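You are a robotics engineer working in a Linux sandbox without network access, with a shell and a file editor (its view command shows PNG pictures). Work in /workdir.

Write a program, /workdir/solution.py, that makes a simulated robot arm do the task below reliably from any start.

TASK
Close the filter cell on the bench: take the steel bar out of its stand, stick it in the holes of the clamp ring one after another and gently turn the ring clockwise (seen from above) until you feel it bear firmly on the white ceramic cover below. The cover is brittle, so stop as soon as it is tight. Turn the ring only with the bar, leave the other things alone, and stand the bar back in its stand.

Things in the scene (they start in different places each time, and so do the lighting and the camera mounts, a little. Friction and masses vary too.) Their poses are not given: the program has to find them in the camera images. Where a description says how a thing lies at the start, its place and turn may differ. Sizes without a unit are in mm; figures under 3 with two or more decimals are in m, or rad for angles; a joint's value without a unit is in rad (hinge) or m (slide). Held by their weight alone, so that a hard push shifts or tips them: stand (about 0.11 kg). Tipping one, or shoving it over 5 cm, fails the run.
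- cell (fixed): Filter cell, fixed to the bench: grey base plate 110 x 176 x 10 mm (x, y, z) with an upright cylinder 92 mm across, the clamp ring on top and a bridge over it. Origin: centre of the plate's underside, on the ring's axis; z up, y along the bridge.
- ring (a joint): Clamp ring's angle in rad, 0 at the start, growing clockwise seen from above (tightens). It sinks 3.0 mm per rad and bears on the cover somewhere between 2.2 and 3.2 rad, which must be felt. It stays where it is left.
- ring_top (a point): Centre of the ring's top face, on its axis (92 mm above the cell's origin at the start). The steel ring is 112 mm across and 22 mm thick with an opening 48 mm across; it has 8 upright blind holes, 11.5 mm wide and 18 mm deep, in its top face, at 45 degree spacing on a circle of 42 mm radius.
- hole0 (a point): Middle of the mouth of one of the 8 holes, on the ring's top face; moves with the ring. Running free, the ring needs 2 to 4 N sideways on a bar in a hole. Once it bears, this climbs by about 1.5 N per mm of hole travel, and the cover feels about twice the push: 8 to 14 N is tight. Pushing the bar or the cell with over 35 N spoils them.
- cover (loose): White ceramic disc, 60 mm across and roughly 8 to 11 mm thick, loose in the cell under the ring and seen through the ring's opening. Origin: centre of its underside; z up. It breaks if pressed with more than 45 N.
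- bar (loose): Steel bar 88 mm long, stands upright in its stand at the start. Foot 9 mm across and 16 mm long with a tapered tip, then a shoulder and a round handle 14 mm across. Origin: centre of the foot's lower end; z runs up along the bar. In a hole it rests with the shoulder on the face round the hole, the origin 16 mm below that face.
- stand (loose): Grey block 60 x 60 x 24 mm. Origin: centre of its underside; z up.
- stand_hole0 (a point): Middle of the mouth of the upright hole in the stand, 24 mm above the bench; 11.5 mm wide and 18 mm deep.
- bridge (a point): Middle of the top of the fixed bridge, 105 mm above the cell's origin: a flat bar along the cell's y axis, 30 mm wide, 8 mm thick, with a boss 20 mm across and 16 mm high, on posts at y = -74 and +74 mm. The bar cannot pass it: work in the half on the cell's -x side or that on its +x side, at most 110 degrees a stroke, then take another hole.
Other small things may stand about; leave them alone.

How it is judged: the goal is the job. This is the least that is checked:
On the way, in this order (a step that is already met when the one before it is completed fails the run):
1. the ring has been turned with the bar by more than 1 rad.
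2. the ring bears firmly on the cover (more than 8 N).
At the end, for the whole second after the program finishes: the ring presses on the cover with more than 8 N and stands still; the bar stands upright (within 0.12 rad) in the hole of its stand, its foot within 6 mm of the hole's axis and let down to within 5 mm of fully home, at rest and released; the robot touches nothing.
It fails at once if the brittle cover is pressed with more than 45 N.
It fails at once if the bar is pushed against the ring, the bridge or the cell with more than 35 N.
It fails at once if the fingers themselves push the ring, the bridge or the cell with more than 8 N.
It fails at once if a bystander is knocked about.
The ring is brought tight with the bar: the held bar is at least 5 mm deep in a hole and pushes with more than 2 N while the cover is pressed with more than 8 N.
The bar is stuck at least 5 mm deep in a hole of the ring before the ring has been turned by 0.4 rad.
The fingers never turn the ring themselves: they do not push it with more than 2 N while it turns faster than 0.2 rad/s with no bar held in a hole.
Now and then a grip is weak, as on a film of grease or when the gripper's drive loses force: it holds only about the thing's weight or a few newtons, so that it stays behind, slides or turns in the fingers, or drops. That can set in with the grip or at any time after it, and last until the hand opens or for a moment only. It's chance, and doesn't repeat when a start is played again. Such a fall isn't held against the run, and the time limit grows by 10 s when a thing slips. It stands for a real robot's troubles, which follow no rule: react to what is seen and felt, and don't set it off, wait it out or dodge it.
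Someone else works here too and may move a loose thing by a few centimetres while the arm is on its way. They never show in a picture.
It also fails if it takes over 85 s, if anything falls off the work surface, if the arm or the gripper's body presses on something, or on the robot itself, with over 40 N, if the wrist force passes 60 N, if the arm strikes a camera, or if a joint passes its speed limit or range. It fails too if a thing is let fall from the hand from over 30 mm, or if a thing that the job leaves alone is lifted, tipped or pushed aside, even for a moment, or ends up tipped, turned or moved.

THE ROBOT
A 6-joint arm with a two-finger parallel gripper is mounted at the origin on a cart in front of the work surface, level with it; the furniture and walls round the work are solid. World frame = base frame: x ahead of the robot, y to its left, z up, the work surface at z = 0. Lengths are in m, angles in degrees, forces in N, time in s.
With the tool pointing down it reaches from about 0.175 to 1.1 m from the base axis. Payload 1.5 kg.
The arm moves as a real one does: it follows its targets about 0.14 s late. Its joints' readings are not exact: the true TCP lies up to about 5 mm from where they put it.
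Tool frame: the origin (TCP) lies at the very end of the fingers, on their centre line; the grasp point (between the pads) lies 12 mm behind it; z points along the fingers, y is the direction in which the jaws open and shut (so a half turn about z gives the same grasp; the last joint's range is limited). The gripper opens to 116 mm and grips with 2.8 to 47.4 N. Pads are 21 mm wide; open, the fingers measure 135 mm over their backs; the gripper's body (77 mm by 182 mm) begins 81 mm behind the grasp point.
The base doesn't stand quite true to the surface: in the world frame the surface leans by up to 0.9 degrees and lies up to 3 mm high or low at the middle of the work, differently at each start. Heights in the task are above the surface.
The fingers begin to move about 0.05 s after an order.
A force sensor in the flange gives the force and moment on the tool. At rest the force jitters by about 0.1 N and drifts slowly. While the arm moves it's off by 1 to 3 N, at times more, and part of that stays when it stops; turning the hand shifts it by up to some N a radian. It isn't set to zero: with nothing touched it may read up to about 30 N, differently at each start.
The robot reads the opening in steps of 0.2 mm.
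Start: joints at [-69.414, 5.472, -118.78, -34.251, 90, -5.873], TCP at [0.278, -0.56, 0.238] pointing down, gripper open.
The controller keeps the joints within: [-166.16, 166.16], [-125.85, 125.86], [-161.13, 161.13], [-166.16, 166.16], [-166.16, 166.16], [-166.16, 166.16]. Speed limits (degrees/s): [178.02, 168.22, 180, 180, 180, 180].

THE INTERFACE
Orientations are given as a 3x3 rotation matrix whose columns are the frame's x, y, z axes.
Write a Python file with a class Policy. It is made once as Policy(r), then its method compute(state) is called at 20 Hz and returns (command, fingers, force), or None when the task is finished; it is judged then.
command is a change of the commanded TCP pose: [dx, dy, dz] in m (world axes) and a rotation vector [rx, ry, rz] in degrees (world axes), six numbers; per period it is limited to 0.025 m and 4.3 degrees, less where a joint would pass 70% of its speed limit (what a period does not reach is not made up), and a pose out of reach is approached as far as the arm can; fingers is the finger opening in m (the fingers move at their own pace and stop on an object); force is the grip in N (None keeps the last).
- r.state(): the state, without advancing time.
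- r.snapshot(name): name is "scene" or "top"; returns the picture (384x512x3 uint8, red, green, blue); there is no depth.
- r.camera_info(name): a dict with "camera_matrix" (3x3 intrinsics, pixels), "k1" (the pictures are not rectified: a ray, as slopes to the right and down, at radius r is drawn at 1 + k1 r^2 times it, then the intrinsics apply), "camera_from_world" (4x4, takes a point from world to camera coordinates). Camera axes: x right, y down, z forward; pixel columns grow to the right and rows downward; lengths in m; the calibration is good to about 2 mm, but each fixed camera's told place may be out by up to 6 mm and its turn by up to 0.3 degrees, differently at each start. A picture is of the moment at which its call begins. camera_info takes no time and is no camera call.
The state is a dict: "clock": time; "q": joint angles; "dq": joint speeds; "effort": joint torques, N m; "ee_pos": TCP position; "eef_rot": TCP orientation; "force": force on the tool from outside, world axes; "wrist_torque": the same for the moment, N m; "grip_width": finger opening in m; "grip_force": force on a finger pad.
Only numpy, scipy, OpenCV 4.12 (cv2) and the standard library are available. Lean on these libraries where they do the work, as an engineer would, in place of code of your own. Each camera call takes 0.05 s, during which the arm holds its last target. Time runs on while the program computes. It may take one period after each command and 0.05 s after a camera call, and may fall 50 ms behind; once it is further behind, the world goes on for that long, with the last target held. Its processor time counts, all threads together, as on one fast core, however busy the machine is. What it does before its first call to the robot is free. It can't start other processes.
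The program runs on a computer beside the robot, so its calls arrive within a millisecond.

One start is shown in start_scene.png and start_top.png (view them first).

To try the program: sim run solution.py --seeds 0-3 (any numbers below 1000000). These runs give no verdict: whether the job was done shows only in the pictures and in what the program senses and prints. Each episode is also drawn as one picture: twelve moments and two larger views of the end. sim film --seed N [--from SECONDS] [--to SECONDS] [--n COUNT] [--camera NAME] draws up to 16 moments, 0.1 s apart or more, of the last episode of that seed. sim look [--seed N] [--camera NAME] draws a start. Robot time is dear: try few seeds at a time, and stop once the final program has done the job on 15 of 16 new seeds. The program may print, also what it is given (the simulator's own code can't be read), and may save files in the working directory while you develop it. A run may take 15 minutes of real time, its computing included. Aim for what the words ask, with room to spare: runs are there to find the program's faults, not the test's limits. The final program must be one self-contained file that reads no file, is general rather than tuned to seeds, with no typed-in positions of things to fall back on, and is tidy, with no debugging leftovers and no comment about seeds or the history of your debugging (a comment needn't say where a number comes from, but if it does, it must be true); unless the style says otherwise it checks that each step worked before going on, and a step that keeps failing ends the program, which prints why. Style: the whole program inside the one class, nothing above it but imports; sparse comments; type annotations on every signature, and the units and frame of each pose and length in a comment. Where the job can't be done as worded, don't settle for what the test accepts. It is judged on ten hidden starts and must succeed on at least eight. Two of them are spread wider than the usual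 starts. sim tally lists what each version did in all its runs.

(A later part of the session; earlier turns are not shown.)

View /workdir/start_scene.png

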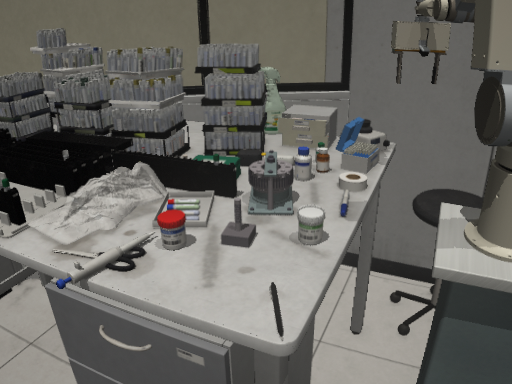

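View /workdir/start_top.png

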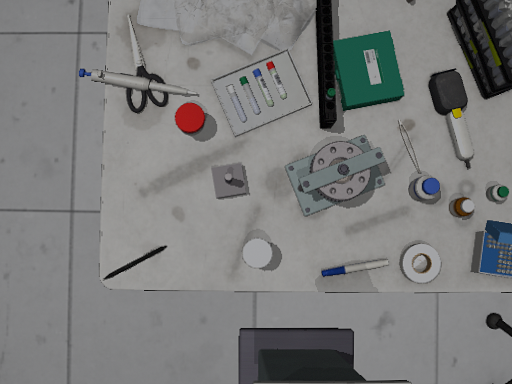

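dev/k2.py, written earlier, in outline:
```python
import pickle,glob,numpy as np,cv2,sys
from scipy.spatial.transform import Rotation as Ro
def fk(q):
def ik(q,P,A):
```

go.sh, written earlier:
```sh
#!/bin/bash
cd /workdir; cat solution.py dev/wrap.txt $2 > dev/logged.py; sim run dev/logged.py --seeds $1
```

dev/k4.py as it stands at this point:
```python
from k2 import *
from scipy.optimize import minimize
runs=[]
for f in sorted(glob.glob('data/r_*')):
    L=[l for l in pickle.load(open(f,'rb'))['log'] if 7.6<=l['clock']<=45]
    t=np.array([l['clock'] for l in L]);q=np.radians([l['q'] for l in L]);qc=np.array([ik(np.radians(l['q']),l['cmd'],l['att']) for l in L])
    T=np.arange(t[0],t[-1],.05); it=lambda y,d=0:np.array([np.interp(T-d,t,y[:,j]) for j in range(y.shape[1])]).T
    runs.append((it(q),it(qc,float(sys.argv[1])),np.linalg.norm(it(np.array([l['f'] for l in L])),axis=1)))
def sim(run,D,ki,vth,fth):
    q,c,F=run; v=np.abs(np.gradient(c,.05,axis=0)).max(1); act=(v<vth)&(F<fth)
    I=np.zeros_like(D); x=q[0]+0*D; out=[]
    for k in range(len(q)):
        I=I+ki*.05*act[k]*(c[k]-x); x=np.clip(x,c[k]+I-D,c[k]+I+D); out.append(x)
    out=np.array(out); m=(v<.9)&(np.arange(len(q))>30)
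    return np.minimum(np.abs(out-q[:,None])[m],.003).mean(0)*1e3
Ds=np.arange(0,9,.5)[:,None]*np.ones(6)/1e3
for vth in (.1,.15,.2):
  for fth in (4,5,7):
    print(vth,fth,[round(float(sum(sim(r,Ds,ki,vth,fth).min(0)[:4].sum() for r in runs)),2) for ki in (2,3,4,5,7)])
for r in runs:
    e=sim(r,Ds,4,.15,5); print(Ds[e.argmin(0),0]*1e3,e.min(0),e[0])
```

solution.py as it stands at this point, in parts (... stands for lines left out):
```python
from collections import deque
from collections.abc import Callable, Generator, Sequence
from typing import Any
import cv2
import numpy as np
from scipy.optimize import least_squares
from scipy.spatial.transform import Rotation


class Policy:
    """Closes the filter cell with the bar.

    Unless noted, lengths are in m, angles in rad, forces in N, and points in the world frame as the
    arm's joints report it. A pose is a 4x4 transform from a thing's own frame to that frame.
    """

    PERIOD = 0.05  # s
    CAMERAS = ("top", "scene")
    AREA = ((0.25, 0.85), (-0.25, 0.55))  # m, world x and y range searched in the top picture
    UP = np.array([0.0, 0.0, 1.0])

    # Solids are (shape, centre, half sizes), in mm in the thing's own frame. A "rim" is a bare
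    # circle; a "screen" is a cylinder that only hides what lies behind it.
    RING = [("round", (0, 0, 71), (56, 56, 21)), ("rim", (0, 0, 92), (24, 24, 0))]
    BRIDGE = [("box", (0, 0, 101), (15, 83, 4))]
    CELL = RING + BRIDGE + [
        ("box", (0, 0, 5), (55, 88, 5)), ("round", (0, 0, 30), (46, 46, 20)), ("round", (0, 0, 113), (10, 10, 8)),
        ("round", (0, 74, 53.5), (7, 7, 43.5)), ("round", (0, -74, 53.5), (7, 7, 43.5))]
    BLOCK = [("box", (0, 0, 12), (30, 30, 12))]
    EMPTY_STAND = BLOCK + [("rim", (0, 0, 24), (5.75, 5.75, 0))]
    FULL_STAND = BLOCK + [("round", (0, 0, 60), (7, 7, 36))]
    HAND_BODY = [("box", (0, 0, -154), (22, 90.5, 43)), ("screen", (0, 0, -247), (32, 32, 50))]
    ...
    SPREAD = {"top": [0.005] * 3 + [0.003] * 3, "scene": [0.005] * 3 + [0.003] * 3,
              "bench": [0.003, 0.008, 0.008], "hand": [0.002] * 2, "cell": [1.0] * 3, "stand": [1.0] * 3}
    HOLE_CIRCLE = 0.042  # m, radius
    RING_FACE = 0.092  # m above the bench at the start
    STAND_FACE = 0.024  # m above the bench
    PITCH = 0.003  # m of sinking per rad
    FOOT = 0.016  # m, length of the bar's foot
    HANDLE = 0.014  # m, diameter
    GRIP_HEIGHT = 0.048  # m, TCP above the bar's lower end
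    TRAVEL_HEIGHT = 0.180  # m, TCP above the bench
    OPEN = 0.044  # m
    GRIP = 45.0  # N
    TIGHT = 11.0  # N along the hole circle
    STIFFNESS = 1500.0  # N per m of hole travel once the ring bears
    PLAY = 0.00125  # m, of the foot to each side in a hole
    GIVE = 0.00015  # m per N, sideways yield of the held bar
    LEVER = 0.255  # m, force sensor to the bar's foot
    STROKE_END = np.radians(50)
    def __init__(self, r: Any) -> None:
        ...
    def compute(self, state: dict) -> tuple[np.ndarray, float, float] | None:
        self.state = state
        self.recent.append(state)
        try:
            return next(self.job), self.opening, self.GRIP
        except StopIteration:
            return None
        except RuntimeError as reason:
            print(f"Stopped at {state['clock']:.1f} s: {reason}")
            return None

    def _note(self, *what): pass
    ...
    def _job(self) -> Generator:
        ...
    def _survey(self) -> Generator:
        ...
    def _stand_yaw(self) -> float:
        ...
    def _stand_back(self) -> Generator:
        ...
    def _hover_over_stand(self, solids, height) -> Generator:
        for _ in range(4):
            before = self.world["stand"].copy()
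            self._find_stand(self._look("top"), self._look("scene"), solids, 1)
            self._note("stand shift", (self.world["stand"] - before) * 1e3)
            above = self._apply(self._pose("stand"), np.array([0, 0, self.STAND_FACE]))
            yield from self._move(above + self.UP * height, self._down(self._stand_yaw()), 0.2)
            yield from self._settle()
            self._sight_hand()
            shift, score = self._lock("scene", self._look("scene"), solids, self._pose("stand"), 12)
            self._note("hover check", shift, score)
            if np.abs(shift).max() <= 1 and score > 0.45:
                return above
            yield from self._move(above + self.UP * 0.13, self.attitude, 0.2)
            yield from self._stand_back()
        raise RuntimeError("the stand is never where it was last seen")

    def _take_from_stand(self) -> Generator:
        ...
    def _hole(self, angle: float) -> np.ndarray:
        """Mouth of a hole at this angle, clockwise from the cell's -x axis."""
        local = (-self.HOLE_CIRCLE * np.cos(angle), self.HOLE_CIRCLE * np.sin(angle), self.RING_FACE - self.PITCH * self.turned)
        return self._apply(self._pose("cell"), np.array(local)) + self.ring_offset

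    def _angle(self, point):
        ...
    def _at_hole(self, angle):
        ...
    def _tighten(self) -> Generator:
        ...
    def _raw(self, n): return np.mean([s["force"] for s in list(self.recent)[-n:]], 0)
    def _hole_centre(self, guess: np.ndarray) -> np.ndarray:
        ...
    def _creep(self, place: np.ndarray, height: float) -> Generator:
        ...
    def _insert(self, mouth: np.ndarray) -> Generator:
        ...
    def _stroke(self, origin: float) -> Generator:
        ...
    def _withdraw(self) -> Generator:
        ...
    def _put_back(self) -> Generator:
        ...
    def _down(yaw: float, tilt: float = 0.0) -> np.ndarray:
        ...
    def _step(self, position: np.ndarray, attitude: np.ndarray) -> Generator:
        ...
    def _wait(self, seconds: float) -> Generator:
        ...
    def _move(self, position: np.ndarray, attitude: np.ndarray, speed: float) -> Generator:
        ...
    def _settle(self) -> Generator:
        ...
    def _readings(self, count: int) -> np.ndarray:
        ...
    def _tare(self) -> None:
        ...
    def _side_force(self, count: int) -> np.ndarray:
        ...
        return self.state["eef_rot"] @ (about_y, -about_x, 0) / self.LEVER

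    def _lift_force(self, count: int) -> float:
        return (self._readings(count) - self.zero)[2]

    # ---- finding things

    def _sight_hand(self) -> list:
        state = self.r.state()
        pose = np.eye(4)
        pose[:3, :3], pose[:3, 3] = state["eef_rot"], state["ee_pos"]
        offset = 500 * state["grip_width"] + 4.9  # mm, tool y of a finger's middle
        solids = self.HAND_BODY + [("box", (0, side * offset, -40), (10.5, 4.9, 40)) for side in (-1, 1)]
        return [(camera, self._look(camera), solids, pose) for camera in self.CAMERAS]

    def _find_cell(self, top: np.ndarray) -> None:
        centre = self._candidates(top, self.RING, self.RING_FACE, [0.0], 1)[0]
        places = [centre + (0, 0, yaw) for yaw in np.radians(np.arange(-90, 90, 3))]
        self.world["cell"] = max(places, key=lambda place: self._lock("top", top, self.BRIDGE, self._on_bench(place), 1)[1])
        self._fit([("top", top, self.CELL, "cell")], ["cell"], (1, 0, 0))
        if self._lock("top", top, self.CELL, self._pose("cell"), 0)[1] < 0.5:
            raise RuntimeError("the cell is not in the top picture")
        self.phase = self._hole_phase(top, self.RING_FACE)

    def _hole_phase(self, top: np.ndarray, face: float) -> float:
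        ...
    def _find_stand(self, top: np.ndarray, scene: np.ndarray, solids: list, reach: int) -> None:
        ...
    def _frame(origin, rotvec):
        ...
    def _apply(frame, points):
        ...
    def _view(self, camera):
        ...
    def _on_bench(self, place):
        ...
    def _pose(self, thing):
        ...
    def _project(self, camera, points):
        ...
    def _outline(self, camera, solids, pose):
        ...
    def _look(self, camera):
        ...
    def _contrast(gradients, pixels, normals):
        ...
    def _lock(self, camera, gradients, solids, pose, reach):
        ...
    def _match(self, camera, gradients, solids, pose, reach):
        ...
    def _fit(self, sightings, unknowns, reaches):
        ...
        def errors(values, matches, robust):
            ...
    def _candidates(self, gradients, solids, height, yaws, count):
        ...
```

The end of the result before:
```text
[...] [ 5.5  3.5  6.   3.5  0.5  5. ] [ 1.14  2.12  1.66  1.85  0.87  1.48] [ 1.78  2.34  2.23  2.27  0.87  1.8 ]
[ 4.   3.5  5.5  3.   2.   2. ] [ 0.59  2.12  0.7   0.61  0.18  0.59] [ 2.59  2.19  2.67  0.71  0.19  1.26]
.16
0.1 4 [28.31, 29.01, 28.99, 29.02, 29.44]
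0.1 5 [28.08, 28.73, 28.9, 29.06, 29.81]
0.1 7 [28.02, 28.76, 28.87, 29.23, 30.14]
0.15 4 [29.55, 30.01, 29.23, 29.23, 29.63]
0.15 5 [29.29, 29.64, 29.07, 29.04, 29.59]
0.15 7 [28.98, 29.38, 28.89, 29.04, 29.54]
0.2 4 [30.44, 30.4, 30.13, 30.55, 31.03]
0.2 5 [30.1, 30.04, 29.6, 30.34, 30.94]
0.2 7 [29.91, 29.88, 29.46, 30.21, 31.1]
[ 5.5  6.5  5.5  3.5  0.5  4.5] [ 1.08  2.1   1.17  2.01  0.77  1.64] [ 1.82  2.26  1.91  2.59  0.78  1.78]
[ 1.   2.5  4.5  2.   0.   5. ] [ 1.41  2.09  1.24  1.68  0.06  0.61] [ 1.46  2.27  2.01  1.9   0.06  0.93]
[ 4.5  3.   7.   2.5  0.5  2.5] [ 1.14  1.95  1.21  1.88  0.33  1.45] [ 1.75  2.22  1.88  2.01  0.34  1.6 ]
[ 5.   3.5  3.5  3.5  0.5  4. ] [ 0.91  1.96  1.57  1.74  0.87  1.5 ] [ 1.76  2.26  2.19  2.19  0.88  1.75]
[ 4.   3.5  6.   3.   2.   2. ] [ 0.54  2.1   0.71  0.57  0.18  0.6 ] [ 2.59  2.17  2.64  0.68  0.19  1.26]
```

```bash
cd /workdir; cat > dev/k5.py <<'E'
from k2 import *
L=[l for l in pickle.load(open('data/r_1799215648032939451.pkl','rb'))['log'] if 7.6<=l['clock']<=43]
t=np.array([l['clock'] for l in L]);q=np.radians([l['q'] for l in L]);qc=np.array([ik(np.radians(l['q']),l['cmd'],l['att']) for l in L])
T=np.arange(t[0],t[-1],.05); it=lambda y,d=0:np.array([np.interp(T-d,t,y[:,j]) for j in range(y.shape[1])]).T
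q=it(q);c=it(qc,.19);F=np.linalg.norm(it(np.array([l['f'] for l in L])),axis=1)
D=np.array([4,4.5,6,5,2,2])/1e3
v=np.abs(np.gradient(c,.05,axis=0)).max(1); act=(v<.15)&(F<5)
I=np.zeros(6); x=q[0]; out=[]
for k in range(len(q)):
    I=I+4*.05*act[k]*(c[k]-x); x=np.clip(x,c[k]+I-D,c[k]+I+D); out.append(x)
out=np.array(out)
plot(T,[('q%d actual err red, model green'%(j+1),[np.clip((c-q)[:,j]*1e3,-12,12),(c-out)[:,j]*1e3,act*2.]) for j in range(4)]+[('v',[v.clip(0,.6),F/30])],'/tmp/z.png',h=250)
E
python3 dev/k5.py
```

View /tmp/z.png

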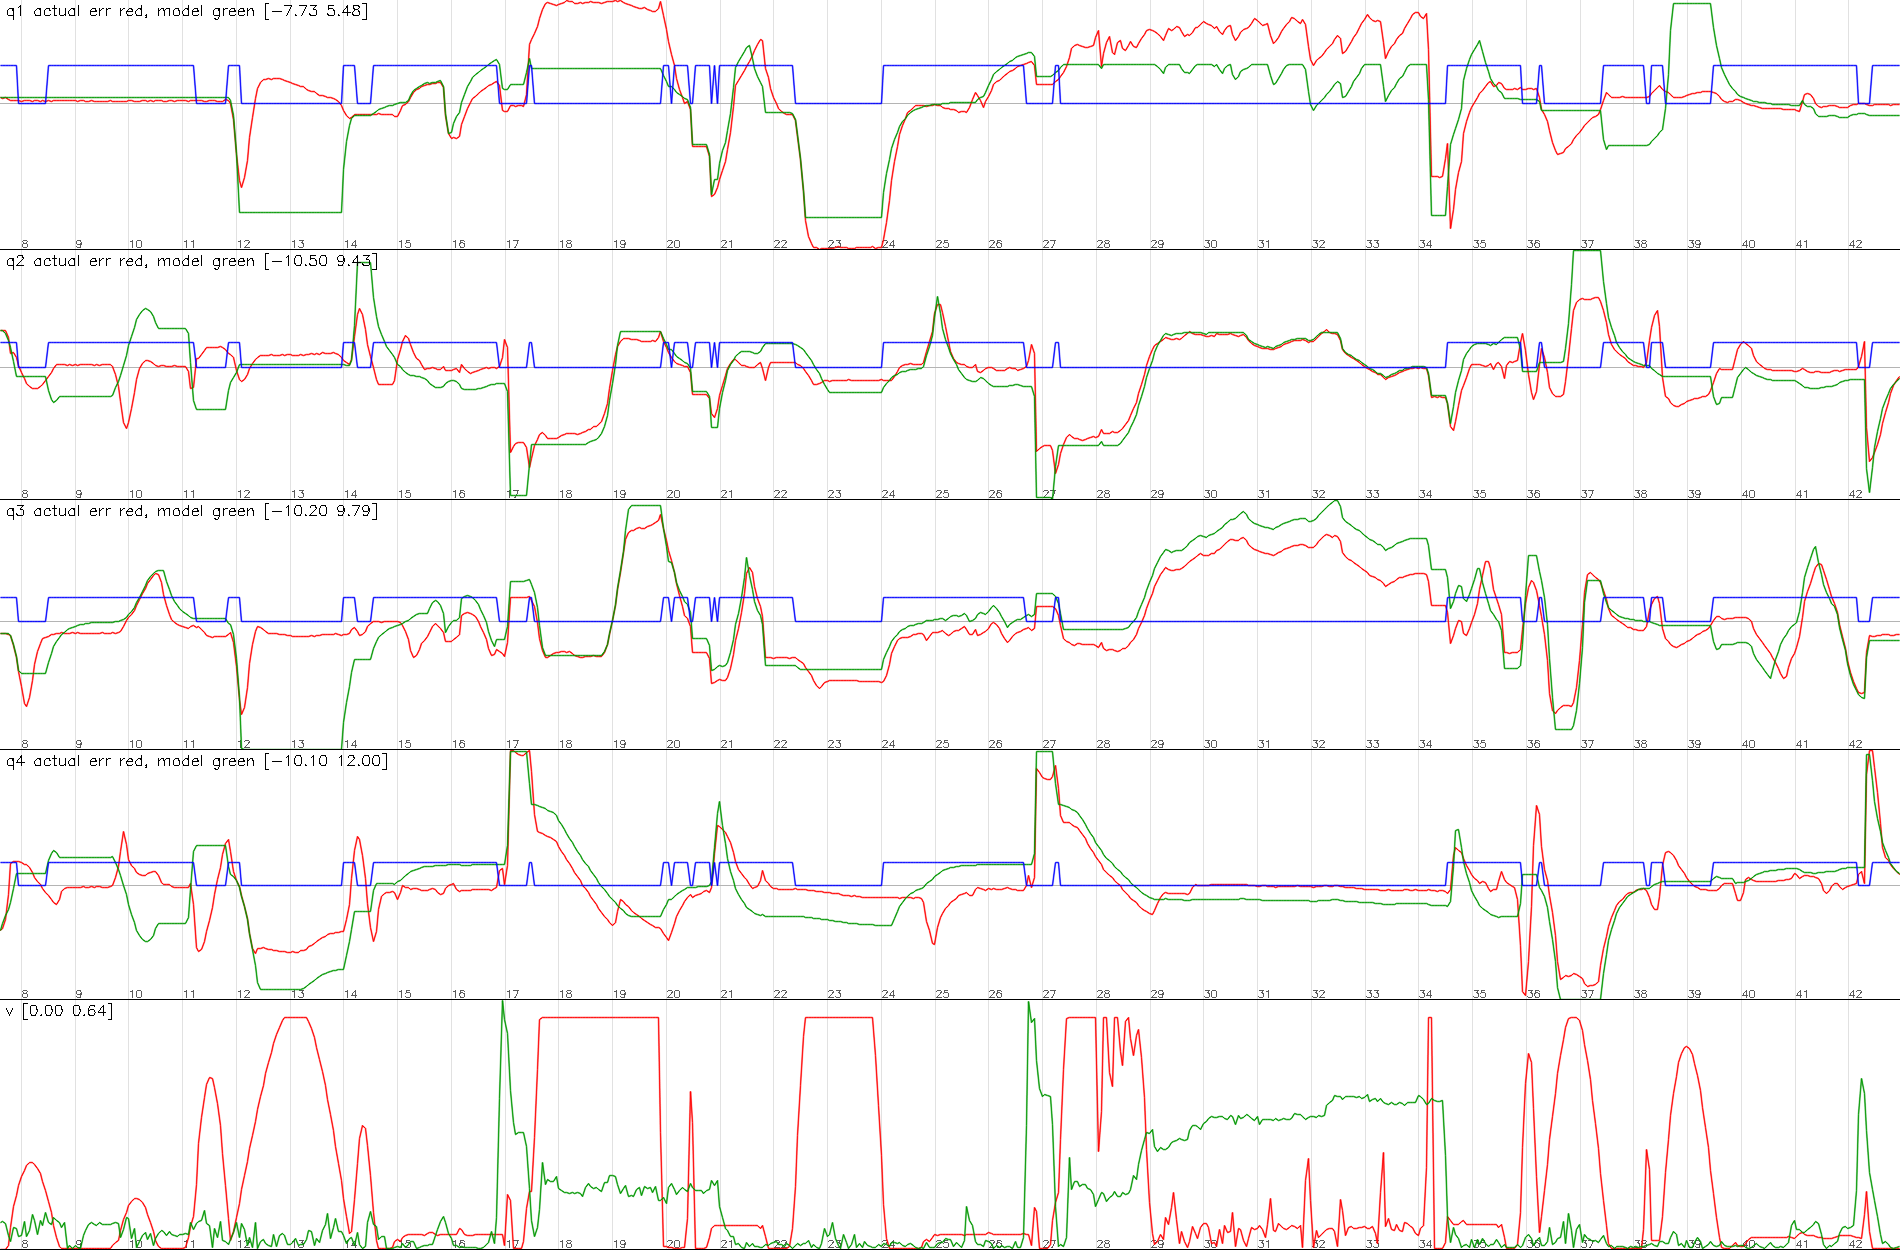

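```bash
cd /workdir; python3 - <<'E'
s=open('dev/k4.py').read()
s=s.replace("I=I+ki*.05*act[k]*(c[k]-x); x=np.clip(x,c[k]+I-D,c[k]+I+D); out.append(x)","x=np.clip(x,c[k]+I-D,c[k]+I+D); I=I+ki*.05*act[k]*(c[k]-x); out.append(x)")
s=s.replace("for vth in (.1,.15,.2)","for vth in (.15,.2,.25,.3,.4,.5)").replace("e=sim(r,Ds,4,.15,5)","e=sim(r,Ds,4,.3,5)").replace("for fth in (4,5,7)","for fth in (4,5,6)")
open('dev/k4.py','w').write(s)
E
python3 dev/k4.py .19
```

```text
0.15 4 [22.29, 20.34, 19.8, 19.43, 19.54]
0.15 5 [20.92, 19.79, 18.63, 19.04, 19.2]
0.15 6 [20.88, 19.65, 18.52, 18.95, 19.22]
0.2 4 [21.82, 19.89, 18.87, 18.16, 18.08]
0.2 5 [20.54, 19.04, 17.6, 17.82, 17.81]
0.2 6 [20.44, 18.86, 17.53, 17.81, 17.88]
0.25 4 [21.51, 19.42, 18.18, 17.64, 17.87]
0.25 5 [20.35, 18.5, 16.95, 17.21, 17.51]
0.25 6 [20.24, 18.31, 16.83, 17.25, 17.59]
0.3 4 [20.44, 18.46, 17.37, 17.66, 18.04]
0.3 5 [20.22, 18.29, 17.25, 17.7, 19.7]
0.3 6 [20.13, 18.11, 17.04, 17.69, 19.76]
0.4 4 [20.09, 18.18, 17.5, 17.91, 18.42]
0.4 5 [19.61, 18.12, 17.49, 18.11, 20.31]
0.4 6 [19.51, 18.0, 17.19, 18.0, 20.38]
0.5 4 [20.1, 18.52, 18.27, 18.05, 19.96]
0.5 5 [19.76, 18.8, 18.57, 19.84, 20.9]
0.5 6 [19.72, 18.79, 18.38, 19.75, 20.94]
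[ 5.   4.5  2.   5.   0.5  0. ] [ 1.2   1.94  1.02  1.05  0.77  1.35] [ 1.61  2.12  1.35  1.96  0.78  1.35]
[ 6.5  3.5  4.5  5.   0.   1.5] [ 0.87  0.91  0.79  0.87  0.06  0.41] [ 0.89  1.09  1.39  1.29  0.06  0.81]
[ 5.   3.5  5.5  5.5  0.5  0. ] [ 0.66  0.99  0.79  0.5   0.33  0.92] [ 1.43  1.18  1.44  1.23  0.34  0.92]
[ 5.5  2.5  4.   5.5  1.   1.5] [ 0.74  0.97  1.07  1.14  0.87  1.33] [ 1.44  1.41  1.85  1.37  0.88  1.4 ]
[ 5.5  1.5  6.   7.5  5.   2. ] [ 0.35  0.5   0.57  0.34  0.17  0.51] [ 2.48  1.04  2.45  1.72  0.19  0.95]
```

```bash
cd /workdir; cp solution.py dev/v1.py; cat > dev/head.py <<'E'
from collections import deque
from collections.abc import Generator, Sequence
from typing import Any

import cv2
import numpy as np
from scipy.optimize import least_squares
from scipy.spatial.transform import Rotation


class Policy:
    """Closes the filter cell with the bar.

    Unless noted, lengths are in m, angles in rad and forces in N, and points are in the world frame
    as the arm's joints report it. A pose is a 4x4 transform from a thing's own frame to that frame;
    an attitude is the tool's rotation matrix in it. The steps are generators that yield one command
    per period. They raise LookupError when the bar has left the hand and RuntimeError to give up.
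    """

    PERIOD = 0.05  # s
    CAMERAS = ("top", "scene")
    AREA = ((0.25, 0.85), (-0.25, 0.55))  # m, world x and y range searched in the top picture
    UP = np.array([0.0, 0.0, 1.0])

    # Solids are (shape, centre, half sizes), in mm in the thing's own frame. A "rim" is a bare
    # circle; a "screen" is a cylinder that only hides what lies behind it.
    RING = [("round", (0, 0, 71), (56, 56, 21)), ("rim", (0, 0, 92), (24, 24, 0))]
    BRIDGE = [("box", (0, 0, 101), (15, 83, 4))]
    CELL = RING + BRIDGE + [
        ("box", (0, 0, 5), (55, 88, 5)), ("round", (0, 0, 30), (46, 46, 20)), ("round", (0, 0, 113), (10, 10, 8)),
        ("round", (0, 74, 53.5), (7, 7, 43.5)), ("round", (0, -74, 53.5), (7, 7, 43.5))]
    BLOCK = [("box", (0, 0, 12), (30, 30, 12))]
    EMPTY_STAND = BLOCK + [("rim", (0, 0, 24), (5.75, 5.75, 0))]
    FULL_STAND = BLOCK + [("round", (0, 0, 60), (7, 7, 36))]
    HAND_BODY = [("box", (0, 0, -154), (22, 90.5, 43)), ("screen", (0, 0, -247), (32, 32, 50))]

    # Prior spread of the unknowns: camera shift (m) and turn (rad) in camera axes; bench height (m)
    # and lean (rad); tool lean (rad); world x, y (m) and yaw (rad) of the things.
    SPREAD = {"top": [0.005] * 3 + [0.003] * 3, "scene": [0.005] * 3 + [0.003] * 3,
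              "bench": [0.003, 0.008, 0.008], "hand": [0.002] * 2, "cell": [1.0] * 3, "stand": [1.0] * 3}

    # Each joint's offset (m) and axis, in the frame of the link before it.
    LINKS = (((0, 0, 0.287), (0, 0, 1)), ((0, 0, 0), (0, 1, 0)), ((0, 0, 0.473), (0, -1, 0)),
             ((0, 0, 0.494), (0, 1, 0)), ((0, 0.064, 0.169), (0, 0, 1)), ((0, 0, 0), (0, -1, 0)))
    DEAD_BAND = np.array([0.0038, 0.003, 0.0042, 0.0045, 0, 0])  # rad of servo error spent on friction

    HOLE_CIRCLE = 0.042  # m, radius
    HOLE_SPACING = np.pi / 4
    STROKE_END = np.radians(49)  # to each side of the cell's -x axis
    RING_FACE = 0.092  # m above the bench at the start
    STAND_FACE = 0.024  # m above the bench
    PITCH = 0.003  # m of sinking per rad
    FOOT = 0.016  # m, length of the bar's foot
    SEATED = 0.032  # m, TCP above a hole's mouth with the held bar fully home
    TRAVEL_HEIGHT = 0.2  # m, world z of the TCP
    PLAY = 0.00125  # m, of the foot to each side in a hole
    GIVE = 0.00013  # m per N, sideways yield of the held bar
    LEVER = 0.25  # m, force sensor to the bar's foot
    OPEN = 0.04  # m between the pads
    GRIP = 45.0  # N
    TIGHT = 10.5  # N along the hole circle

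    def __init__(self, r: Any) -> None:
        self.r = r
        self.info = {name: r.camera_info(name) for name in self.CAMERAS}
        self.world = {name: np.zeros(len(spread)) for name, spread in self.SPREAD.items()}
        self.state = r.state()
        self.recent = deque([self.state], maxlen=6)
        self.zero = self._readings(1)
        self.position, self.attitude = self.state["ee_pos"], self.state["eef_rot"]  # wanted TCP
        self.sent = self.position, self.attitude  # commanded TCP, with the friction boost
        self.heading, self.boost = np.zeros(6), np.zeros(6)  # per joint: -1 to 1, rad
        self.opening = self.OPEN
        self.holding = self.weak = self.tight = False
        self.turned = 0.0  # rad clockwise
        self.phase = 0.0  # rad, where the hole in use lay at the start, clockwise from the cell's -x axis
        self.ring_offset = np.zeros(3)  # m, world: holes as felt minus holes as seen
        self.job = self._job()

    def compute(self, state: dict) -> tuple[np.ndarray, float, float] | None:
        self.state = state
        self.recent.append(state)
        try:
            return next(self.job), self.opening, self.GRIP
        except StopIteration:
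            return None
        except RuntimeError as reason:
            print(f"Stopped at {state['clock']:.1f} s: {reason}")
            return None

    def _note(self, *what): pass

    # ---- the job

    def _job(self) -> Generator:
        yield from self._survey()
        yield from self._take_from_stand()
        for _ in range(4):
            try:
                if not self.tight:
                    yield from self._tighten()
                if (yield from self._put_back()):
                    return
            except LookupError:
                self._note("LOST")
            yield from self._retrieve()
        raise RuntimeError("the bar keeps getting away")

    def _retrieve(self) -> Generator:
        yield from self._wait(1)
        self._look("top"), self._look("scene")
        raise RuntimeError("lost")

    def _survey(self) -> Generator:
        """Finds the things, then ties both cameras to the arm by showing them the hand."""
        top, scene = self._look("top"), self._look("scene")
        self._find_cell(top)
        self._find_stand(top, scene, self.FULL_STAND, 7)
        sightings = [("top", top, self.CELL, "cell"), ("top", top, self.FULL_STAND, "stand"),
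                     ("scene", scene, self.FULL_STAND, "stand")]
        yield from self._move(np.array([0.5, self.world["cell"][1], self.TRAVEL_HEIGHT - 0.02]), self._down(0, 0.55), 0.4)
        yield from self._settle()
        sightings += self._sight_hand()
        yield from self._stand_back()
        sightings += self._sight_hand()
        self._fit(sightings, list(self.SPREAD), (9, 0))
        self._fit(sightings + [("scene", scene, self.CELL, "cell")], list(self.SPREAD), (1, 0, 0))
        self._note("world", {k: (v * 1e3).round(1).tolist() for k, v in self.world.items()}, round(self.phase, 3))

    def _stand_attitude(self) -> np.ndarray:
        """Jaws along the scene camera's line of sight, in which that camera judges place worst."""
        sight = np.linalg.inv(self._view("scene"))[:2, 3] - self.world["stand"][:2]
        return self._down(np.arctan2(sight[1], sight[0]) - np.pi / 2)

    def _stand_back(self) -> Generator:
        """Stops beside the stand, where the hand hides it from neither camera."""
        eye = np.linalg.inv(self._view("top"))[:3, 3]
        stand = self.world["stand"][:2]
        apparent = stand - 0.11 * stand / np.linalg.norm(stand)
        place = apparent + (eye[:2] - apparent) * (self.TRAVEL_HEIGHT + 0.2) / eye[2]
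        yield from self._move(np.append(place, self.TRAVEL_HEIGHT), self._stand_attitude(), 0.35)
        yield from self._settle()

    def _rise(self) -> Generator:
        yield from self._move(np.append(self.position[:2], self.TRAVEL_HEIGHT), self.attitude, 0.25)

    def _hover_over_stand(self, solids: list, height: float) -> Generator:
        """Goes to height above the stand's hole, minding that it may be moved; returns its mouth."""
        for attempt in range(4):
            before = self.world["stand"].copy()
            self._find_stand(self._look("top"), self._look("scene"), solids, 1)
            self._note("stand shift", (self.world["stand"] - before) * 1e3)
            unmoved = attempt > 0 and np.linalg.norm((self.world["stand"] - before)[:2]) < 0.002
            mouth = self._apply(self._pose("stand"), self.UP * self.STAND_FACE)
            yield from self._move(np.append(mouth[:2], self.TRAVEL_HEIGHT - 0.03), self._stand_attitude(), 0.25)
            yield from self._move(mouth + self.UP * height, self.attitude, 0.2)
            yield from self._settle()
            shift, score = self._lock("scene", self._look("scene"), solids, self._pose("stand"), 10)
            self._note("hover check", shift, score)
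            if unmoved or np.abs(shift).max() <= 1:
                return mouth
            yield from self._rise()
            yield from self._stand_back()
        raise RuntimeError("the stand is never where it was last seen")

    def _take_from_stand(self) -> Generator:
        for _ in range(3):
            mouth = yield from self._hover_over_stand(self.FULL_STAND, 0.09)
            if (yield from self._grip(mouth)):
                return
            yield from self._rise()
            yield from self._stand_back()
        raise RuntimeError("the bar cannot be gripped in its stand")

    def _put_back(self) -> Generator:
        """Stands the bar in its stand; returns whether it is seen standing there."""
        for _ in range(3):
            yield from self._rise()
            yield from self._stand_back()
            mouth = yield from self._hover_over_stand(self.EMPTY_STAND, self.SEATED + self.FOOT + 0.03)
            if (yield from self._seat(mouth)) is not None:
                yield from self._release()
                yield from self._move(self.position + self.UP * 0.05, self.attitude, 0.1)
                yield from self._rise()
                yield from self._stand_back()
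                return self._bar_in_stand()
        raise RuntimeError("the bar does not go into its stand")

    # ---- the ring

    def _hole(self, angle: float) -> np.ndarray:
        """Mouth of a hole at this angle, clockwise from the cell's -x axis."""
        local = np.array([-np.cos(angle), np.sin(angle), 0]) * self.HOLE_CIRCLE
        return self._apply(self._pose("cell"), local + self.UP * (self.RING_FACE - self.PITCH * self.turned)) + self.ring_offset

    def _angle(self, point: np.ndarray) -> float:
        local = self._apply(np.linalg.inv(self._pose("cell")), point - self.ring_offset)
        return np.arctan2(local[1], -local[0])

    def _ring_attitude(self, angle: float) -> np.ndarray:
        """Jaws along the hole circle, so that the push goes through a pad and not through friction."""
        return self._down(self.world["cell"][2] - angle)

    def _choose_hole(self) -> float:
        """Takes the hole with the longest stroke ahead of it; returns its angle."""
        angle = (self.phase + self.turned + self.STROKE_END) % self.HOLE_SPACING - self.STROKE_END
        self.phase = angle - self.turned
        return angle

    def _tighten(self) -> Generator:
        angle = self._choose_hole()
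        yield from self._rise()
        yield from self._move(np.append(self._hole(angle)[:2], self.TRAVEL_HEIGHT), self._ring_attitude(angle), 0.35)
        yield from self._move(self._hole(angle) + self.UP * (self.SEATED + self.FOOT + 0.03), self.attitude, 0.15)
        yield from self._enter_hole()
        for _ in range(8):
            push = yield from self._stroke()
            self.tight = push > self.TIGHT - 1.5 and self.turned > 2.0 and not self.weak
            self._note("stroke", round(push, 1), round(self.turned, 3), self.tight, self.weak)
            mouth = self._hole(self.phase + self.turned)
            if self.weak or not (yield from self._holds(mouth)):
                yield from self._regrip(mouth)
            if self.tight:
                yield from self._withdraw()
                return
            if self.phase + self.turned > self.STROKE_END - 0.25 or push > self.TIGHT - 1.5:
                yield from self._withdraw()
                yield from self._swing_back()
                yield from self._enter_hole()
            if self.turned > 3.9:
                break
        raise RuntimeError(f"the ring is not tight after {self.turned:.1f} rad")

    def _enter_hole(self) -> Generator:
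        yield from self._settle()
        expected = self._hole(self.phase + self.turned)
        mouth = yield from self._seat(expected)
        if mouth is None:
            raise RuntimeError("the bar does not go into the ring's hole")
        self.ring_offset += (mouth - expected) * (0.5, 0.5, 1.0)
        if self.weak:
            yield from self._regrip(mouth)

    def _stroke(self) -> Generator:
        """Turns the ring up to the bridge or until it is tight; returns the push it ends with."""
        angle = self.phase + self.turned
        speed = shift = 0.0  # m/s along the hole circle, m outward
        rest = 0
        while rest < 7 and not self.weak:
            outward = -self.state["eef_rot"][:, 0]
            force = self._side_force(2)
            push = -force @ np.cross(outward, self.UP)
            if push > 1.0:
                slack = (self.PLAY + self.GIVE * push) / self.HOLE_CIRCLE
                self.turned = self._angle(self.state["ee_pos"]) - slack - self.phase
            if push > self.TIGHT or angle >= self.STROKE_END or (rest and push > self.TIGHT - 1):
                speed, rest = 0.0, rest + 1
            else:
                wanted = (self.TIGHT + 1.5 - push) * (0.004 if self.turned < 1.9 else 0.0016)
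                speed, rest = min(wanted, speed + 0.005, 0.03), 0
            angle = min(angle + speed * self.PERIOD / self.HOLE_CIRCLE, self.STROKE_END)
            shift = np.clip(0.98 * shift + 0.00003 * force @ outward, -0.004, 0.004)
            place = self._hole(angle) + outward * shift + self.UP * (self.SEATED + 0.003)
            yield from self._step(place, self._ring_attitude(angle))
        return -self._side_force(4) @ np.cross(-self.attitude[:, 0], self.UP)

    def _withdraw(self) -> Generator:
        mouth = self._hole(self.phase + self.turned)
        place = mouth[:2]
        for height in np.linspace(self.position[2], mouth[2] + self.SEATED + self.FOOT + 0.007, 14):
            place = self._hole_axis(place)
            yield from self._step(np.append(place, height), self.attitude)
        yield from self._wait(0.2)
        self._note("withdrawn", (place - mouth[:2]) * 1e3)

    def _swing_back(self) -> Generator:
        """Follows the hole circle back to the next hole, or stops at one that a slipped bar catches in."""
        start, phase = self.phase + self.turned, self.phase
        end = self._choose_hole()
        for share in self._ramp(abs(start - end) / 1.3):
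            angle = start + share * (end - start)
            yield from self._step(np.append(self._hole(angle)[:2], self.position[2]), self._ring_attitude(angle))
            if np.linalg.norm(self._side_force(2)) > 1.2:
                caught = self._angle(self.state["ee_pos"])
                self.phase = phase + self.HOLE_SPACING * round((caught - start) / self.HOLE_SPACING)
                yield from self._settle()
                axis = self._hole_axis(self.state["ee_pos"][:2], 1.0)
                self.turned = self._angle(np.append(axis, self.position[2])) - self.phase
                self._note("CAUGHT", caught)
                yield from self._move(np.append(axis, self.position[2]), self.attitude, 0.02)
                return

    # ---- the bar in a hole

    def _hole_axis(self, guess: np.ndarray, trust: float = 0.3) -> np.ndarray:
        """Corrects the world x, y of a hole's axis by the wall that the foot leans on, if any."""
        force = self._side_force(1)[:2]
        size = np.linalg.norm(force)
        if size < 0.5 or self._lift_force(1) > 2 * size:
            return guess
        return guess + trust * (self.state["ee_pos"][:2] + force / size * (self.PLAY + self.GIVE * size) - guess)

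    def _lower(self, mouth: np.ndarray) -> Generator:
        """Lets the bar down until it stands firmly on something.

        Returns the x, y it was guided to, the TCP's height above the seated one (None if nothing was
        felt) and the side force at the touch.
        """
        home = mouth[2] + self.SEATED
        place, trim = mouth[:2], np.zeros(2)
        while self._lift_force(1) < 4.0:
            if self.state["ee_pos"][2] < home - 0.004:
                yield from self._step(np.append(place, home), self.attitude)
                return place, None, np.zeros(3)
            place = self._hole_axis(place)
            trim += 0.06 * (place - self.state["ee_pos"][:2]).clip(-0.001, 0.001)
            speed = 0.006 if self.position[2] < home + 0.001 else 0.014
            yield from self._step(np.append(place + trim, self.position[2] - speed * self.PERIOD), self.attitude)
        reached, force = self.state["ee_pos"][2], self._side_force(2)
        self._note("contact", (self.state["ee_pos"] - (*mouth[:2], home)) * 1e3, "place", (place - mouth[:2]) * 1e3, force, round(self._lift_force(1), 1))
        yield from self._step(np.append(place, reached + 0.002), self.attitude)
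        yield from self._wait(0.25)
        return place, reached - home, force

    def _walled_in(self) -> Generator:
        """Feels to both sides along the jaws for the walls of a hole."""
        middle = self.position
        for side in (1, -1):
            direction = side * self.attitude[:, 1]
            for reach in np.arange(0, 0.0065, 0.0004):
                yield from self._step(middle + reach * direction, self.attitude)
                if wall := -self._side_force(2) @ direction > 0.35:
                    break
            yield from self._step(middle, self.attitude)
            yield from self._wait(0.2)
            if not wall:
                break
        self._note("walled", wall)
        return wall

    def _seat(self, mouth: np.ndarray) -> Generator:
        """Sticks the held bar in the hole near mouth; returns the mouth as felt, or None."""
        if np.linalg.norm(self._side_force(3)) < 0.8:
            self._tare()
        pattern = [(radius * np.cos(a), radius * np.sin(a), 0) for radius, count in ((0.003, 6), (0.006, 10))
                   for a in np.arange(count) * 2 * np.pi / count]
        aim, barred = mouth, []  # barred: heights at which the bar stood outside the hole
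        for attempt in range(len(pattern)):
            place, excess, force = yield from self._lower(aim)
            if excess is not None and abs(excess) < 0.0035:
                return np.append(place, mouth[2] + excess)
            if excess is None or (attempt and all(abs(excess - known) > 0.003 for known in barred)):
                if (yield from self._walled_in()):
                    self.weak = True
                    return np.append(place, mouth[2])
                if excess is None:
                    return None
                barred.append(excess)
            if attempt == 0:
                aim = np.append(place, mouth[2]) + 0.0015 * force * (1, 1, 0) / max(np.linalg.norm(force), 0.5)
            else:
                aim = mouth + pattern[attempt - 1]
                yield from self._step(self.position + self.UP * 0.002, self.attitude)
            yield from self._move(np.append(aim[:2], self.position[2]), self.attitude, 0.03)
        return None

    def _holds(self, mouth: np.ndarray) -> Generator:
        """Leans on the seated bar; returns whether it stays put in the fingers."""
        _, excess, _ = yield from self._lower(mouth)
        return excess is not None and abs(excess) < 0.003 and not self.weak

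    def _release(self) -> Generator:
        self.holding = self.weak = False
        self.opening = self.OPEN
        yield from self._wait(0.4)

    def _close(self) -> Generator:
        """Shuts the fingers; returns whether the handle is between them."""
        self.opening = 0.0
        yield from self._wait(0.55)
        self.holding = 0.011 < self.state["grip_width"] < 0.016
        self._note("gripped", self.state["grip_width"], round(self.state["grip_force"]), self._side_force(2))
        return self.holding

    def _grip(self, mouth: np.ndarray) -> Generator:
        """Takes the bar that stands in this hole from above; returns whether it is firmly held."""
        for _ in range(4):
            yield from self._move(mouth + self.UP * self.SEATED, self.attitude, 0.1)
            yield from self._settle()
            self._tare()
            found = yield from self._close()
            if found and (yield from self._holds(mouth)):
                return True
            yield from self._release()
            if not found:
                break
        return False

    def _regrip(self, mouth: np.ndarray) -> Generator:
        self._note("REGRIP")
        yield from self._move(np.append(mouth[:2], self.position[2]), self.attitude, 0.02)
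        yield from self._release()
        if not (yield from self._grip(mouth)):
            raise LookupError

    # ---- motion and touch

    @staticmethod
    def _down(yaw: float, tilt: float = 0.0) -> np.ndarray:
        """Tool pointing down with its x axis at this yaw, the fingers swung by tilt towards that axis."""
        return Rotation.from_euler("ZY", (yaw, -tilt)).as_matrix() @ np.diag([1.0, -1.0, -1.0])

    def _jacobian(self) -> np.ndarray:
        frame, columns = np.eye(4), []
        for (offset, axis), angle in zip(self.LINKS, np.radians(self.state["q"])):
            frame = frame @ self._frame(offset, angle * np.array(axis))
            direction = frame[:3, :3] @ axis
            columns.append(np.append(np.cross(direction, self.state["ee_pos"] - frame[:3, 3]), direction))
        return np.transpose(columns)

    def _step(self, position: np.ndarray, attitude: np.ndarray) -> Generator:
        """Commands one period and watches the grip.

        A joint that reverses gets a boost across its friction, which fades as the servo's integrator
        takes over. That integrator pauses during fast motion and firm contact.
        """
        jacobian = self._jacobian()
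        turn = Rotation.from_matrix(attitude @ self.attitude.T).as_rotvec()
        joints = np.linalg.solve(jacobian, np.append(position - self.position, turn))
        force = np.linalg.norm(self._side_force(1) + self.UP * self._lift_force(1))
        if np.abs(joints).max() < 0.27 * self.PERIOD and force < 5.5:
            self.boost *= np.exp(-4 * self.PERIOD)
        heading = np.clip(self.heading + joints / 0.0003, -1, 1)
        self.boost += self.DEAD_BAND * (heading - self.heading)
        self.heading, self.position, self.attitude = heading, position, attitude
        extra = jacobian @ self.boost
        before, self.sent = self.sent, (position + extra[:3], Rotation.from_rotvec(extra[3:]).as_matrix() @ attitude)
        yield np.append(self.sent[0] - before[0], Rotation.from_matrix(self.sent[1] @ before[1].T).as_rotvec(degrees=True))
        if self.holding:
            self.weak |= self.state["grip_force"] < 0.6 * self.GRIP
            if self.state["grip_width"] < 0.008:
                raise LookupError

    def _wait(self, seconds: float) -> Generator:
        for _ in range(round(seconds / self.PERIOD)):
            yield from self._step(self.position, self.attitude)

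    def _ramp(self, seconds: float) -> np.ndarray:
        """Shares of a smooth move, one per period, that would take this long at its top speed."""
        return (1 - np.cos(np.linspace(0, np.pi, int(np.pi / 2 * max(seconds, 0.1) / self.PERIOD) + 2)[1:])) / 2

    def _move(self, position: np.ndarray, attitude: np.ndarray, speed: float) -> Generator:
        """Straight move of the TCP at up to speed (m/s)."""
        origin, start = self.position, self.attitude
        turn = Rotation.from_matrix(attitude @ start.T).as_rotvec()
        for share in self._ramp(max(np.linalg.norm(position - origin) / speed, np.linalg.norm(turn) / 1.3)):
            yield from self._step(origin + share * (position - origin), Rotation.from_rotvec(share * turn).as_matrix() @ start)

    def _settle(self) -> Generator:
        yield from self._wait(0.25)
        for _ in range(12):
            if np.linalg.norm(self.recent[-1]["ee_pos"] - self.recent[-3]["ee_pos"]) < 0.0003:
                break
            yield from self._wait(self.PERIOD)
        self._note("settled", (self.state["ee_pos"] - self.position) * 1e3)

    def _readings(self, count: int) -> np.ndarray:
        """Mean moments about the tool's x and y (N m) and upward force over the last periods."""
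        states = list(self.recent)[-count:]
        return np.mean([(*(s["eef_rot"].T @ s["wrist_torque"])[:2], s["force"][2]) for s in states], 0)

    def _tare(self) -> None:
        self.zero = self._readings(3)

    def _side_force(self, count: int) -> np.ndarray:
        """World force on the bar's foot, from the moment, which is far steadier than the force reading."""
        about_x, about_y, _ = self._readings(count) - self.zero
        return self.state["eef_rot"] @ (about_y, -about_x, 0) / self.LEVER

    def _lift_force(self, count: int) -> float:
        return (self._readings(count) - self.zero)[2]

    # ---- finding things

    def _bar_in_stand(self) -> bool:
        top, scene = self._look("top"), self._look("scene")
        self._find_stand(top, scene, self.FULL_STAND, 1)
        scores = [self._lock(camera, gradients, self.FULL_STAND[-1:], self._pose("stand"), 1)[1]
                  for camera, gradients in zip(self.CAMERAS, (top, scene))]
        self._note("bar in stand", scores)
        return np.mean(scores) > 0.5

E
python3 - <<'E'
v=open('dev/v1.py').read()
v=v[v.index("    def _sight_hand"):]
v=v.replace("self.phase = self._hole_phase(top, self.RING_FACE)","self.phase = -self._hole_phase(top, self.RING_FACE)")
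open('solution.py','w').write(open('dev/head.py').read()+v)
E
dev/go.sh 0-3
```

```text
seed 0: ran (48.04 s, 0.89 s of it while the program computed)
  peaks (forces smoothed over 0.04 s; joint_speed as a share of its limit): {'wrist_N': 12.28, 'joint_speed': 0.44}
  printed:
    0.0 stand scores [0.75 0.46]
    4.9 world {'top': [-0.5, -2.7, -1.1, -1.5, 0.0, 4.1], 'scene': [2.8, -0.4, 0.9, -3.0, 6.9, 1.7], 'bench': [2.5, 11.1, 6.7], 'hand': [1.7, -0.8], 'cell': [563.5, 13.2, -59.3], 'stand': [568.1, 388.0, 678.7]} 0.009
    4.9 stand scores [0.75 0.38]
    4.9 stand shift [ 0.01 -0.   -0.2 ]
    7.1 hover check [0 0] 0.6809356
    8.9 gripped 0.013072 45 [-0.78  0.7   0.  ]
    9.2 contact [0.13 0.05 0.73] place [-0.43 -0.14] [-0.1  -1.76 -0.  ] 4.7
    15.3 contact [ 0.25  0.27 15.39] place [-0.62 -0.18] [-2.26 -1.22 -0.01] 4.6
    17.2 contact [-0.05  0.35  1.37] place [0. 0.] [-1.03  0.16 -0.  ] 5.0
    20.3 stroke 3.1 1.566 False False
    20.9 contact [ 0.29  1.42 -0.19] place [0.51 2.07] [-1.16  0.24 -0.  ] 5.1
    22.1 withdrawn [0.71 2.28]
    26.5 contact [-0.79 -0.84 -0.1 ] place [-0.91 -0.48] [-1.21  0.04 -0.  ] 4.2
    30.5 stroke 10.9 2.63 True False
    30.5 contact [0.9  2.21 5.1 ] place [0. 0.] [-6.   -9.23  0.04] 6.0
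    30.8 REGRIP
    32.5 gripped 0.013072 45 [ 0.24  0.54 -0.  ]
    33.1 contact [ 0.77  0.15 -0.59] place [-0.92  0.27] [-3.93  0.27 -0.02] 4.8
    34.3 withdrawn [-0.61  0.57]
    36.5 stand scores [0.74 0.37]
    36.5 stand shift [ 0.22 -1.46 -2.94]
    38.6 hover check [0 0] 0.75513625
    41.2 contact [ 0.56 -0.36 13.56] place [-0.46  0.13] [-2.58  1.47 -0.  ] 5.7
    43.2 contact [ 1.81 -0.44  0.21] place [ 1.04 -0.3 ] [-1.74 -0.84 -0.01] 5.7
    46.4 stand scores [0.76 0.39]
    46.4 bar in stand [np.float32(0.8019474), np.float32(0.65979683)]
    data/r_1799216202661716882.pkl
seed 1: ran (42.89 s, 0.99 s of it while the program computed)
  peaks (forces smoothed over 0.04 s; joint_speed as a share of its limit): {'wrist_N': 11.3, 'joint_speed': 0.46}
  printed:
    0.0 stand scores [0.78 0.5 ]
    4.8 world {'top': [-3.4, 2.7, 3.7, -3.0, -2.7, 2.5], 'scene': [-2.0, 4.7, 2.9, -1.9, 2.7, 0.4], 'bench': [1.0, 0.6, 15.5], 'hand': [2.3, 0.6], 'cell': [534.4, 2.3, 44.3], 'stand': [537.1, 322.7, 1292.8]} 0.017
    4.8 stand scores [0.8  0.45]
    4.8 stand shift [-0.05  0.17  3.9 ]
    6.9 hover check [0 0] 0.7544419
    8.7 gripped 0.013072 45 [-0.74  0.8   0.  ]
    9.1 contact [0.34 0.73 0.7 ] place [-0.64  0.19] [-1.94 -2.16 -0.01] 7.4
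    16.0 contact [-0.77 -1.26  1.03] place [-0.83 -0.82] [-2.07  0.42 -0.  ] 6.4
    19.1 stroke 3.5 1.547 False False
    19.7 contact [ 0.55  0.55 -0.14] place [0.63 0.7 ] [-1.41 -0.08 -0.  ] 4.5
    20.9 withdrawn [0. 0.]
    25.2 contact [-0.65 -0.99 -0.1 ] place [-1.29 -0.62] [-2.52  0.62 -0.  ] 6.8
    29.1 stroke 11.0 2.533 True False
    29.6 contact [-0.15  0.24 -0.02] place [0.09 0.54] [-1.27  0.01 -0.  ] 4.6
    30.8 withdrawn [0. 0.]
    32.7 stand scores [0.72 0.44]
    32.7 stand shift [-0.03 -1.43 -2.33]
    34.7 hover check [0 0] 0.73702115
    38.2 contact [-0.79  1.5   0.72] place [-0.67  1.15] [-2.19 -0.84 -0.  ] 5.8
    41.3 stand scores [0.8  0.46]
    41.3 bar in stand [np.float32(0.83008313), np.float32(0.80981684)]
    data/r_1799216199108451646.pkl
seed 2: ran (48.51 s, 0.91 s of it while the program computed)
  peaks (forces smoothed over 0.04 s; joint_speed as a share of its limit): {'wrist_N': 12.91, 'joint_speed': 0.44}
  printed:
    0.0 stand scores [0.79 0.57]
    4.5 world {'top': [0.0, -2.3, -0.8, -0.4, -1.4, 2.3], 'scene': [2.1, 8.5, -0.3, -1.9, 0.9, 1.6], 'bench': [0.4, 14.5, 0.8], 'hand': [1.4, 0.5], 'cell': [551.3, -111.6, -853.8], 'stand': [544.4, 302.9, 1461.9]} -0.0
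    4.5 stand scores [0.78 0.47]
    4.5 stand shift [ 0.01 -0.09 -0.16]
    6.7 hover check [0 0] 0.80706704
    8.5 gripped 0.013072 45 [-0.4   0.27 -0.  ]
    8.8 contact [ 0.56 -0.3   0.76] place [-0.54  0.2 ] [-2.13 -0.01 -0.01] 5.7
    15.9 contact [-1.05 -0.24  2.18] place [-1.2   0.24] [-2.32  0.9  -0.01] 11.2
    19.0 stroke 3.7 1.588 False False
    19.7 contact [ 0.84  0.26 -0.  ] place [0.62 0.3 ] [-2.3   0.73 -0.  ] 6.6
    20.9 withdrawn [0.33 0.95]
    25.3 contact [-0.91 -0.24 -0.06] place [-1.4   0.35] [-2.27  0.96 -0.01] 5.4
    30.7 stroke 10.1 3.109 True False
    30.7 contact [2.68 0.08 3.74] place [0. 0.] [-10.04   1.28   0.05] 5.6
    31.0 REGRIP
    32.6 gripped 0.013072 45 [ 0.01 -0.01  0.  ]
    33.2 contact [ 0.51  0.15 -0.28] place [-0.08 -0.8 ] [-1.57  0.39 -0.  ] 4.2
    34.4 withdrawn [0. 0.]
    37.9 stand scores [0.82 0.41]
    37.9 stand shift [-0.39 -0.44  4.2 ]
    39.9 hover check [0 0] 0.8124029
    43.6 contact [0.12 1.02 0.25] place [0.07 0.47] [-0.89 -0.28 -0.  ] 4.7
    46.9 stand scores [0.78 0.46]
    46.9 bar in stand [np.float32(0.8128936), np.float32(0.72008574)]
    data/r_1799216204009696520.pkl
seed 3: ran (49.05 s, 1.1 s of it while the program computed)
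  peaks (forces smoothed over 0.04 s; joint_speed as a share of its limit): {'wrist_N': 12.14, 'joint_speed': 0.45}
  printed:
    0.0 stand scores [0.74 0.49]
    5.0 world {'top': [3.7, -0.9, 0.6, -2.6, 0.6, 1.2], 'scene': [-1.0, 3.8, -0.9, 2.9, 1.5, 0.9], 'bench': [-1.2, 7.5, -2.0], 'hand': [1.7, -0.0], 'cell': [539.8, -54.1, -302.5], 'stand': [542.3, 371.6, 334.7]} -0.0
    5.0 stand scores [0.74 0.39]
    5.0 stand shift [ 0.02 -0.05  5.53]
    7.4 hover check [0 0] 0.7392789
    9.2 gripped 0.013072 45 [-0.13  0.14 -0.  ]
    9.5 contact [ 0.5  -0.19  0.7 ] place [-0.28 -0.25] [-1.9  -0.77 -0.01] 7.5
    15.8 contact [ 0.15  0.15 15.96] place [-0.35 -0.16] [-2.05 -1.   -0.  ] 4.5
    17.7 contact [0.06 0.36 1.3 ] place [0. 0.] [-1.31  0.45 -0.  ] 7.6
    20.8 stroke 3.6 1.58 False False
    21.4 contact [0.07 1.38 0.11] place [-0.09  1.33] [-0.33  1.33 -0.  ] 4.5
    22.6 withdrawn [-0.69  1.77]
    26.9 contact [-1.41 -0.52 -0.02] place [-1.42 -0.25] [-1.1   0.44 -0.  ] 4.4
    31.8 stroke 10.9 2.893 True False
    31.8 contact [1.61 1.83 4.01] place [0. 0.] [-9.14 -5.92  0.05] 6.8
    32.1 REGRIP
    33.7 gripped 0.013072 45 [-0.13  0.2  -0.  ]
    34.3 contact [ 0.81 -0.23 -0.28] place [-0.17 -0.19] [-1.6   0.57 -0.01] 4.8
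    35.5 withdrawn [-0.01  0.17]
    38.2 stand scores [0.72 0.41]
    38.2 stand shift [-0.34 -0.72  0.06]
    40.3 hover check [0 0] 0.7145771
    44.0 contact [0.59 0.89 0.32] place [0.15 0.4 ] [-1.78  0.4  -0.  ] 5.1
    47.4 stand scores [0.74 0.45]
    47.4 bar in stand [np.float32(0.71612173), np.float32(0.8417367)]
    data/r_1799216204164702147.pkl
seed 0 drawn, picture: /workdir/pics/film_34_0.png
seed 1 drawn, picture: /workdir/pics/film_34_1.png
seed 2 drawn, picture: /workdir/pics/film_34_2.png
seed 3 drawn, picture: /workdir/pics/film_34_3.png
4 run
```

```bash
cd /workdir; cat > dev/t5.py <<'E'
import sys,pickle,glob; sys.path.insert(0,'.')
from solution import *
np.set_printoptions(precision=2,suppress=True,linewidth=220)
class R:
    def __init__(s,d): s.d=d; s.k=0
    def camera_info(s,n): return s.d['info'][n]
    def snapshot(s,n): s.k+=1; assert s.d['shots'][s.k-1][0]==n; return s.d['shots'][s.k-1][2]
    def state(s): return s.d['shots'][s.k][1]
def load(f):
    d=pickle.load(open(f,'rb')); P=Policy(R(d)); P.world={k:v.copy() for k,v in d['world'].items()}; return d,P
if __name__=='__main__':
  for f in sorted(glob.glob('data/r_*'))[-4:]:
    d,P=load(f); rows=[]
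    for l in d['log']:
        v=P._apply(np.linalg.inv(P._pose('cell')),l['ee_pos']-[0,0,.04]); F=l['eef_rot'].T@l['f']
        if np.hypot(*v[:2])<.05 and 2.2<F[1]<5.5 and v[2]<.095: rows.append((np.arctan2(v[1],-v[0]),np.hypot(*v[:2])*1e3,F[0]))
    a=np.array(rows); th=a[:,0]
    A=np.c_[np.ones(len(a)),np.sin(th),a[:,2]]; x=np.linalg.lstsq(A,a[:,1],rcond=None)[0]
    print(f,x,[ (int(np.degrees(t)),a[abs(th-t)<.12,1:].mean(0).round(1).tolist()) for t in np.radians([-38,-20,0,20,40])])
    # hand as seen in later scene shots
    for k,(n,st,im) in enumerate(d['shots']):
        if n=='scene' and k>=3:
            P.r.k=k; g=P._look(n); pose=np.eye(4); pose[:3,:3]=st['eef_rot']; pose[:3,3]=st['ee_pos']; o=500*st['grip_width']+4.9
            out=[]
            for so in (P.HAND_BODY,[("box",(0,s*o,-40),(10.5,4.9,40)) for s in(-1,1)]):
                pts,tg,nm=P._match(n,g,so,P._pose(pose),0); e=((tg-P._project(n,P._apply(P._pose(pose),pts)))*nm).sum(1)
                out+=[np.linalg.lstsq(nm,e,rcond=None)[0]]
            print('   %.1f'%st['clock'],out)
E
python3 dev/t5.py
```

```text
data/r_1799216199108451646.pkl [42.15 -1.15 -0.  ] [(-38, [42.9, -0.3]), (-20, [42.5, -0.3]), (0, [42.2, 0.1]), (20, [41.8, 0.4]), (40, [41.3, -0.4])]
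   3.3 [array([-0.02, -0.17]), array([ 0.08, -0.05])]
   4.9 [array([-0.02,  0.1 ]), array([-0.13,  0.48])]
   5.2 [array([-0.  ,  0.14]), array([-0.12,  0.29])]
   6.9 [array([ 0.77, -0.51]), array([ 0.49, -0.29])]
   32.7 [array([-0.05,  0.01]), array([-0.1 ,  0.37])]
   34.7 [array([ 0.75, -0.5 ]), array([ 0.52, -0.27])]
   41.4 [array([-0.04,  0.11]), array([-0.01, -0.14])]
data/r_1799216202661716882.pkl [43.04 -0.38  0.15] [(-38, [43.1, -0.4]), (-20, [43.0, -1.1]), (0, [43.0, -0.1]), (20, [42.6, -2.4]), (40, [42.5, -1.7])]
   3.2 [array([-0.06, -0.34]), array([-0.01,  0.32])]
   5.0 [array([-0.16, -0.16]), array([-0.04,  0.29])]
   5.2 [array([-0.17, -0.18]), array([-0.06,  0.2 ])]
   7.1 [array([ 0.57, -0.44]), array([0.56, 0.34])]
   36.6 [array([-0.32, -0.21]), array([-0.06, -0.01])]
   38.6 [array([ 0.54, -0.52]), array([0.57, 0.19])]
   46.5 [array([-0.26, -0.16]), array([-0.05,  0.81])]
data/r_1799216204009696520.pkl [42.69 -0.52  0.15] [(-38, [42.8, -0.4]), (-20, [42.8, -0.5]), (0, [42.7, -0.3]), (20, [42.6, -0.1]), (40, [42.3, -0.1])]
   2.6 [array([ 0.34, -0.02]), array([-0.21,  0.48])]
   4.6 [array([-0.1 , -0.11]), array([ 0.03, -0.07])]
   4.8 [array([-0.09, -0.07]), array([0.08, 0.05])]
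   6.7 [array([ 0.52, -0.56]), array([0.34, 0.19])]
   37.9 [array([ 0.06, -0.08]), array([0.07, 0.56])]
   39.9 [array([ 0.61, -0.54]), array([ 0.34, -0.25])]
   46.9 [array([-0.03, -0.03]), array([-0.  , -0.04])]
data/r_1799216204164702147.pkl [43.36 -0.37  0.28] [(-38, [43.3, -0.6]), (-20, [43.1, -1.6]), (0, [43.2, -0.7]), (20, [43.0, -1.1]), (40, [42.6, -1.7])]
   3.0 [array([ 0.06, -0.34]), array([-0.54,  0.67])]
   5.0 [array([-0.02,  0.  ]), array([-0.07,  0.02])]
   5.4 [array([0.16, 0.04]), array([-0.02, -0.19])]
   7.4 [array([ 0.65, -0.06]), array([ 0.65, -0.89])]
   38.2 [array([ 0.12, -0.16]), array([0.02, 0.6 ])]
   40.3 [array([ 0.75, -0.27]), array([ 0.66, -0.16])]
   47.5 [array([-0.06,  0.06]), array([-0.03,  0.33])]
```

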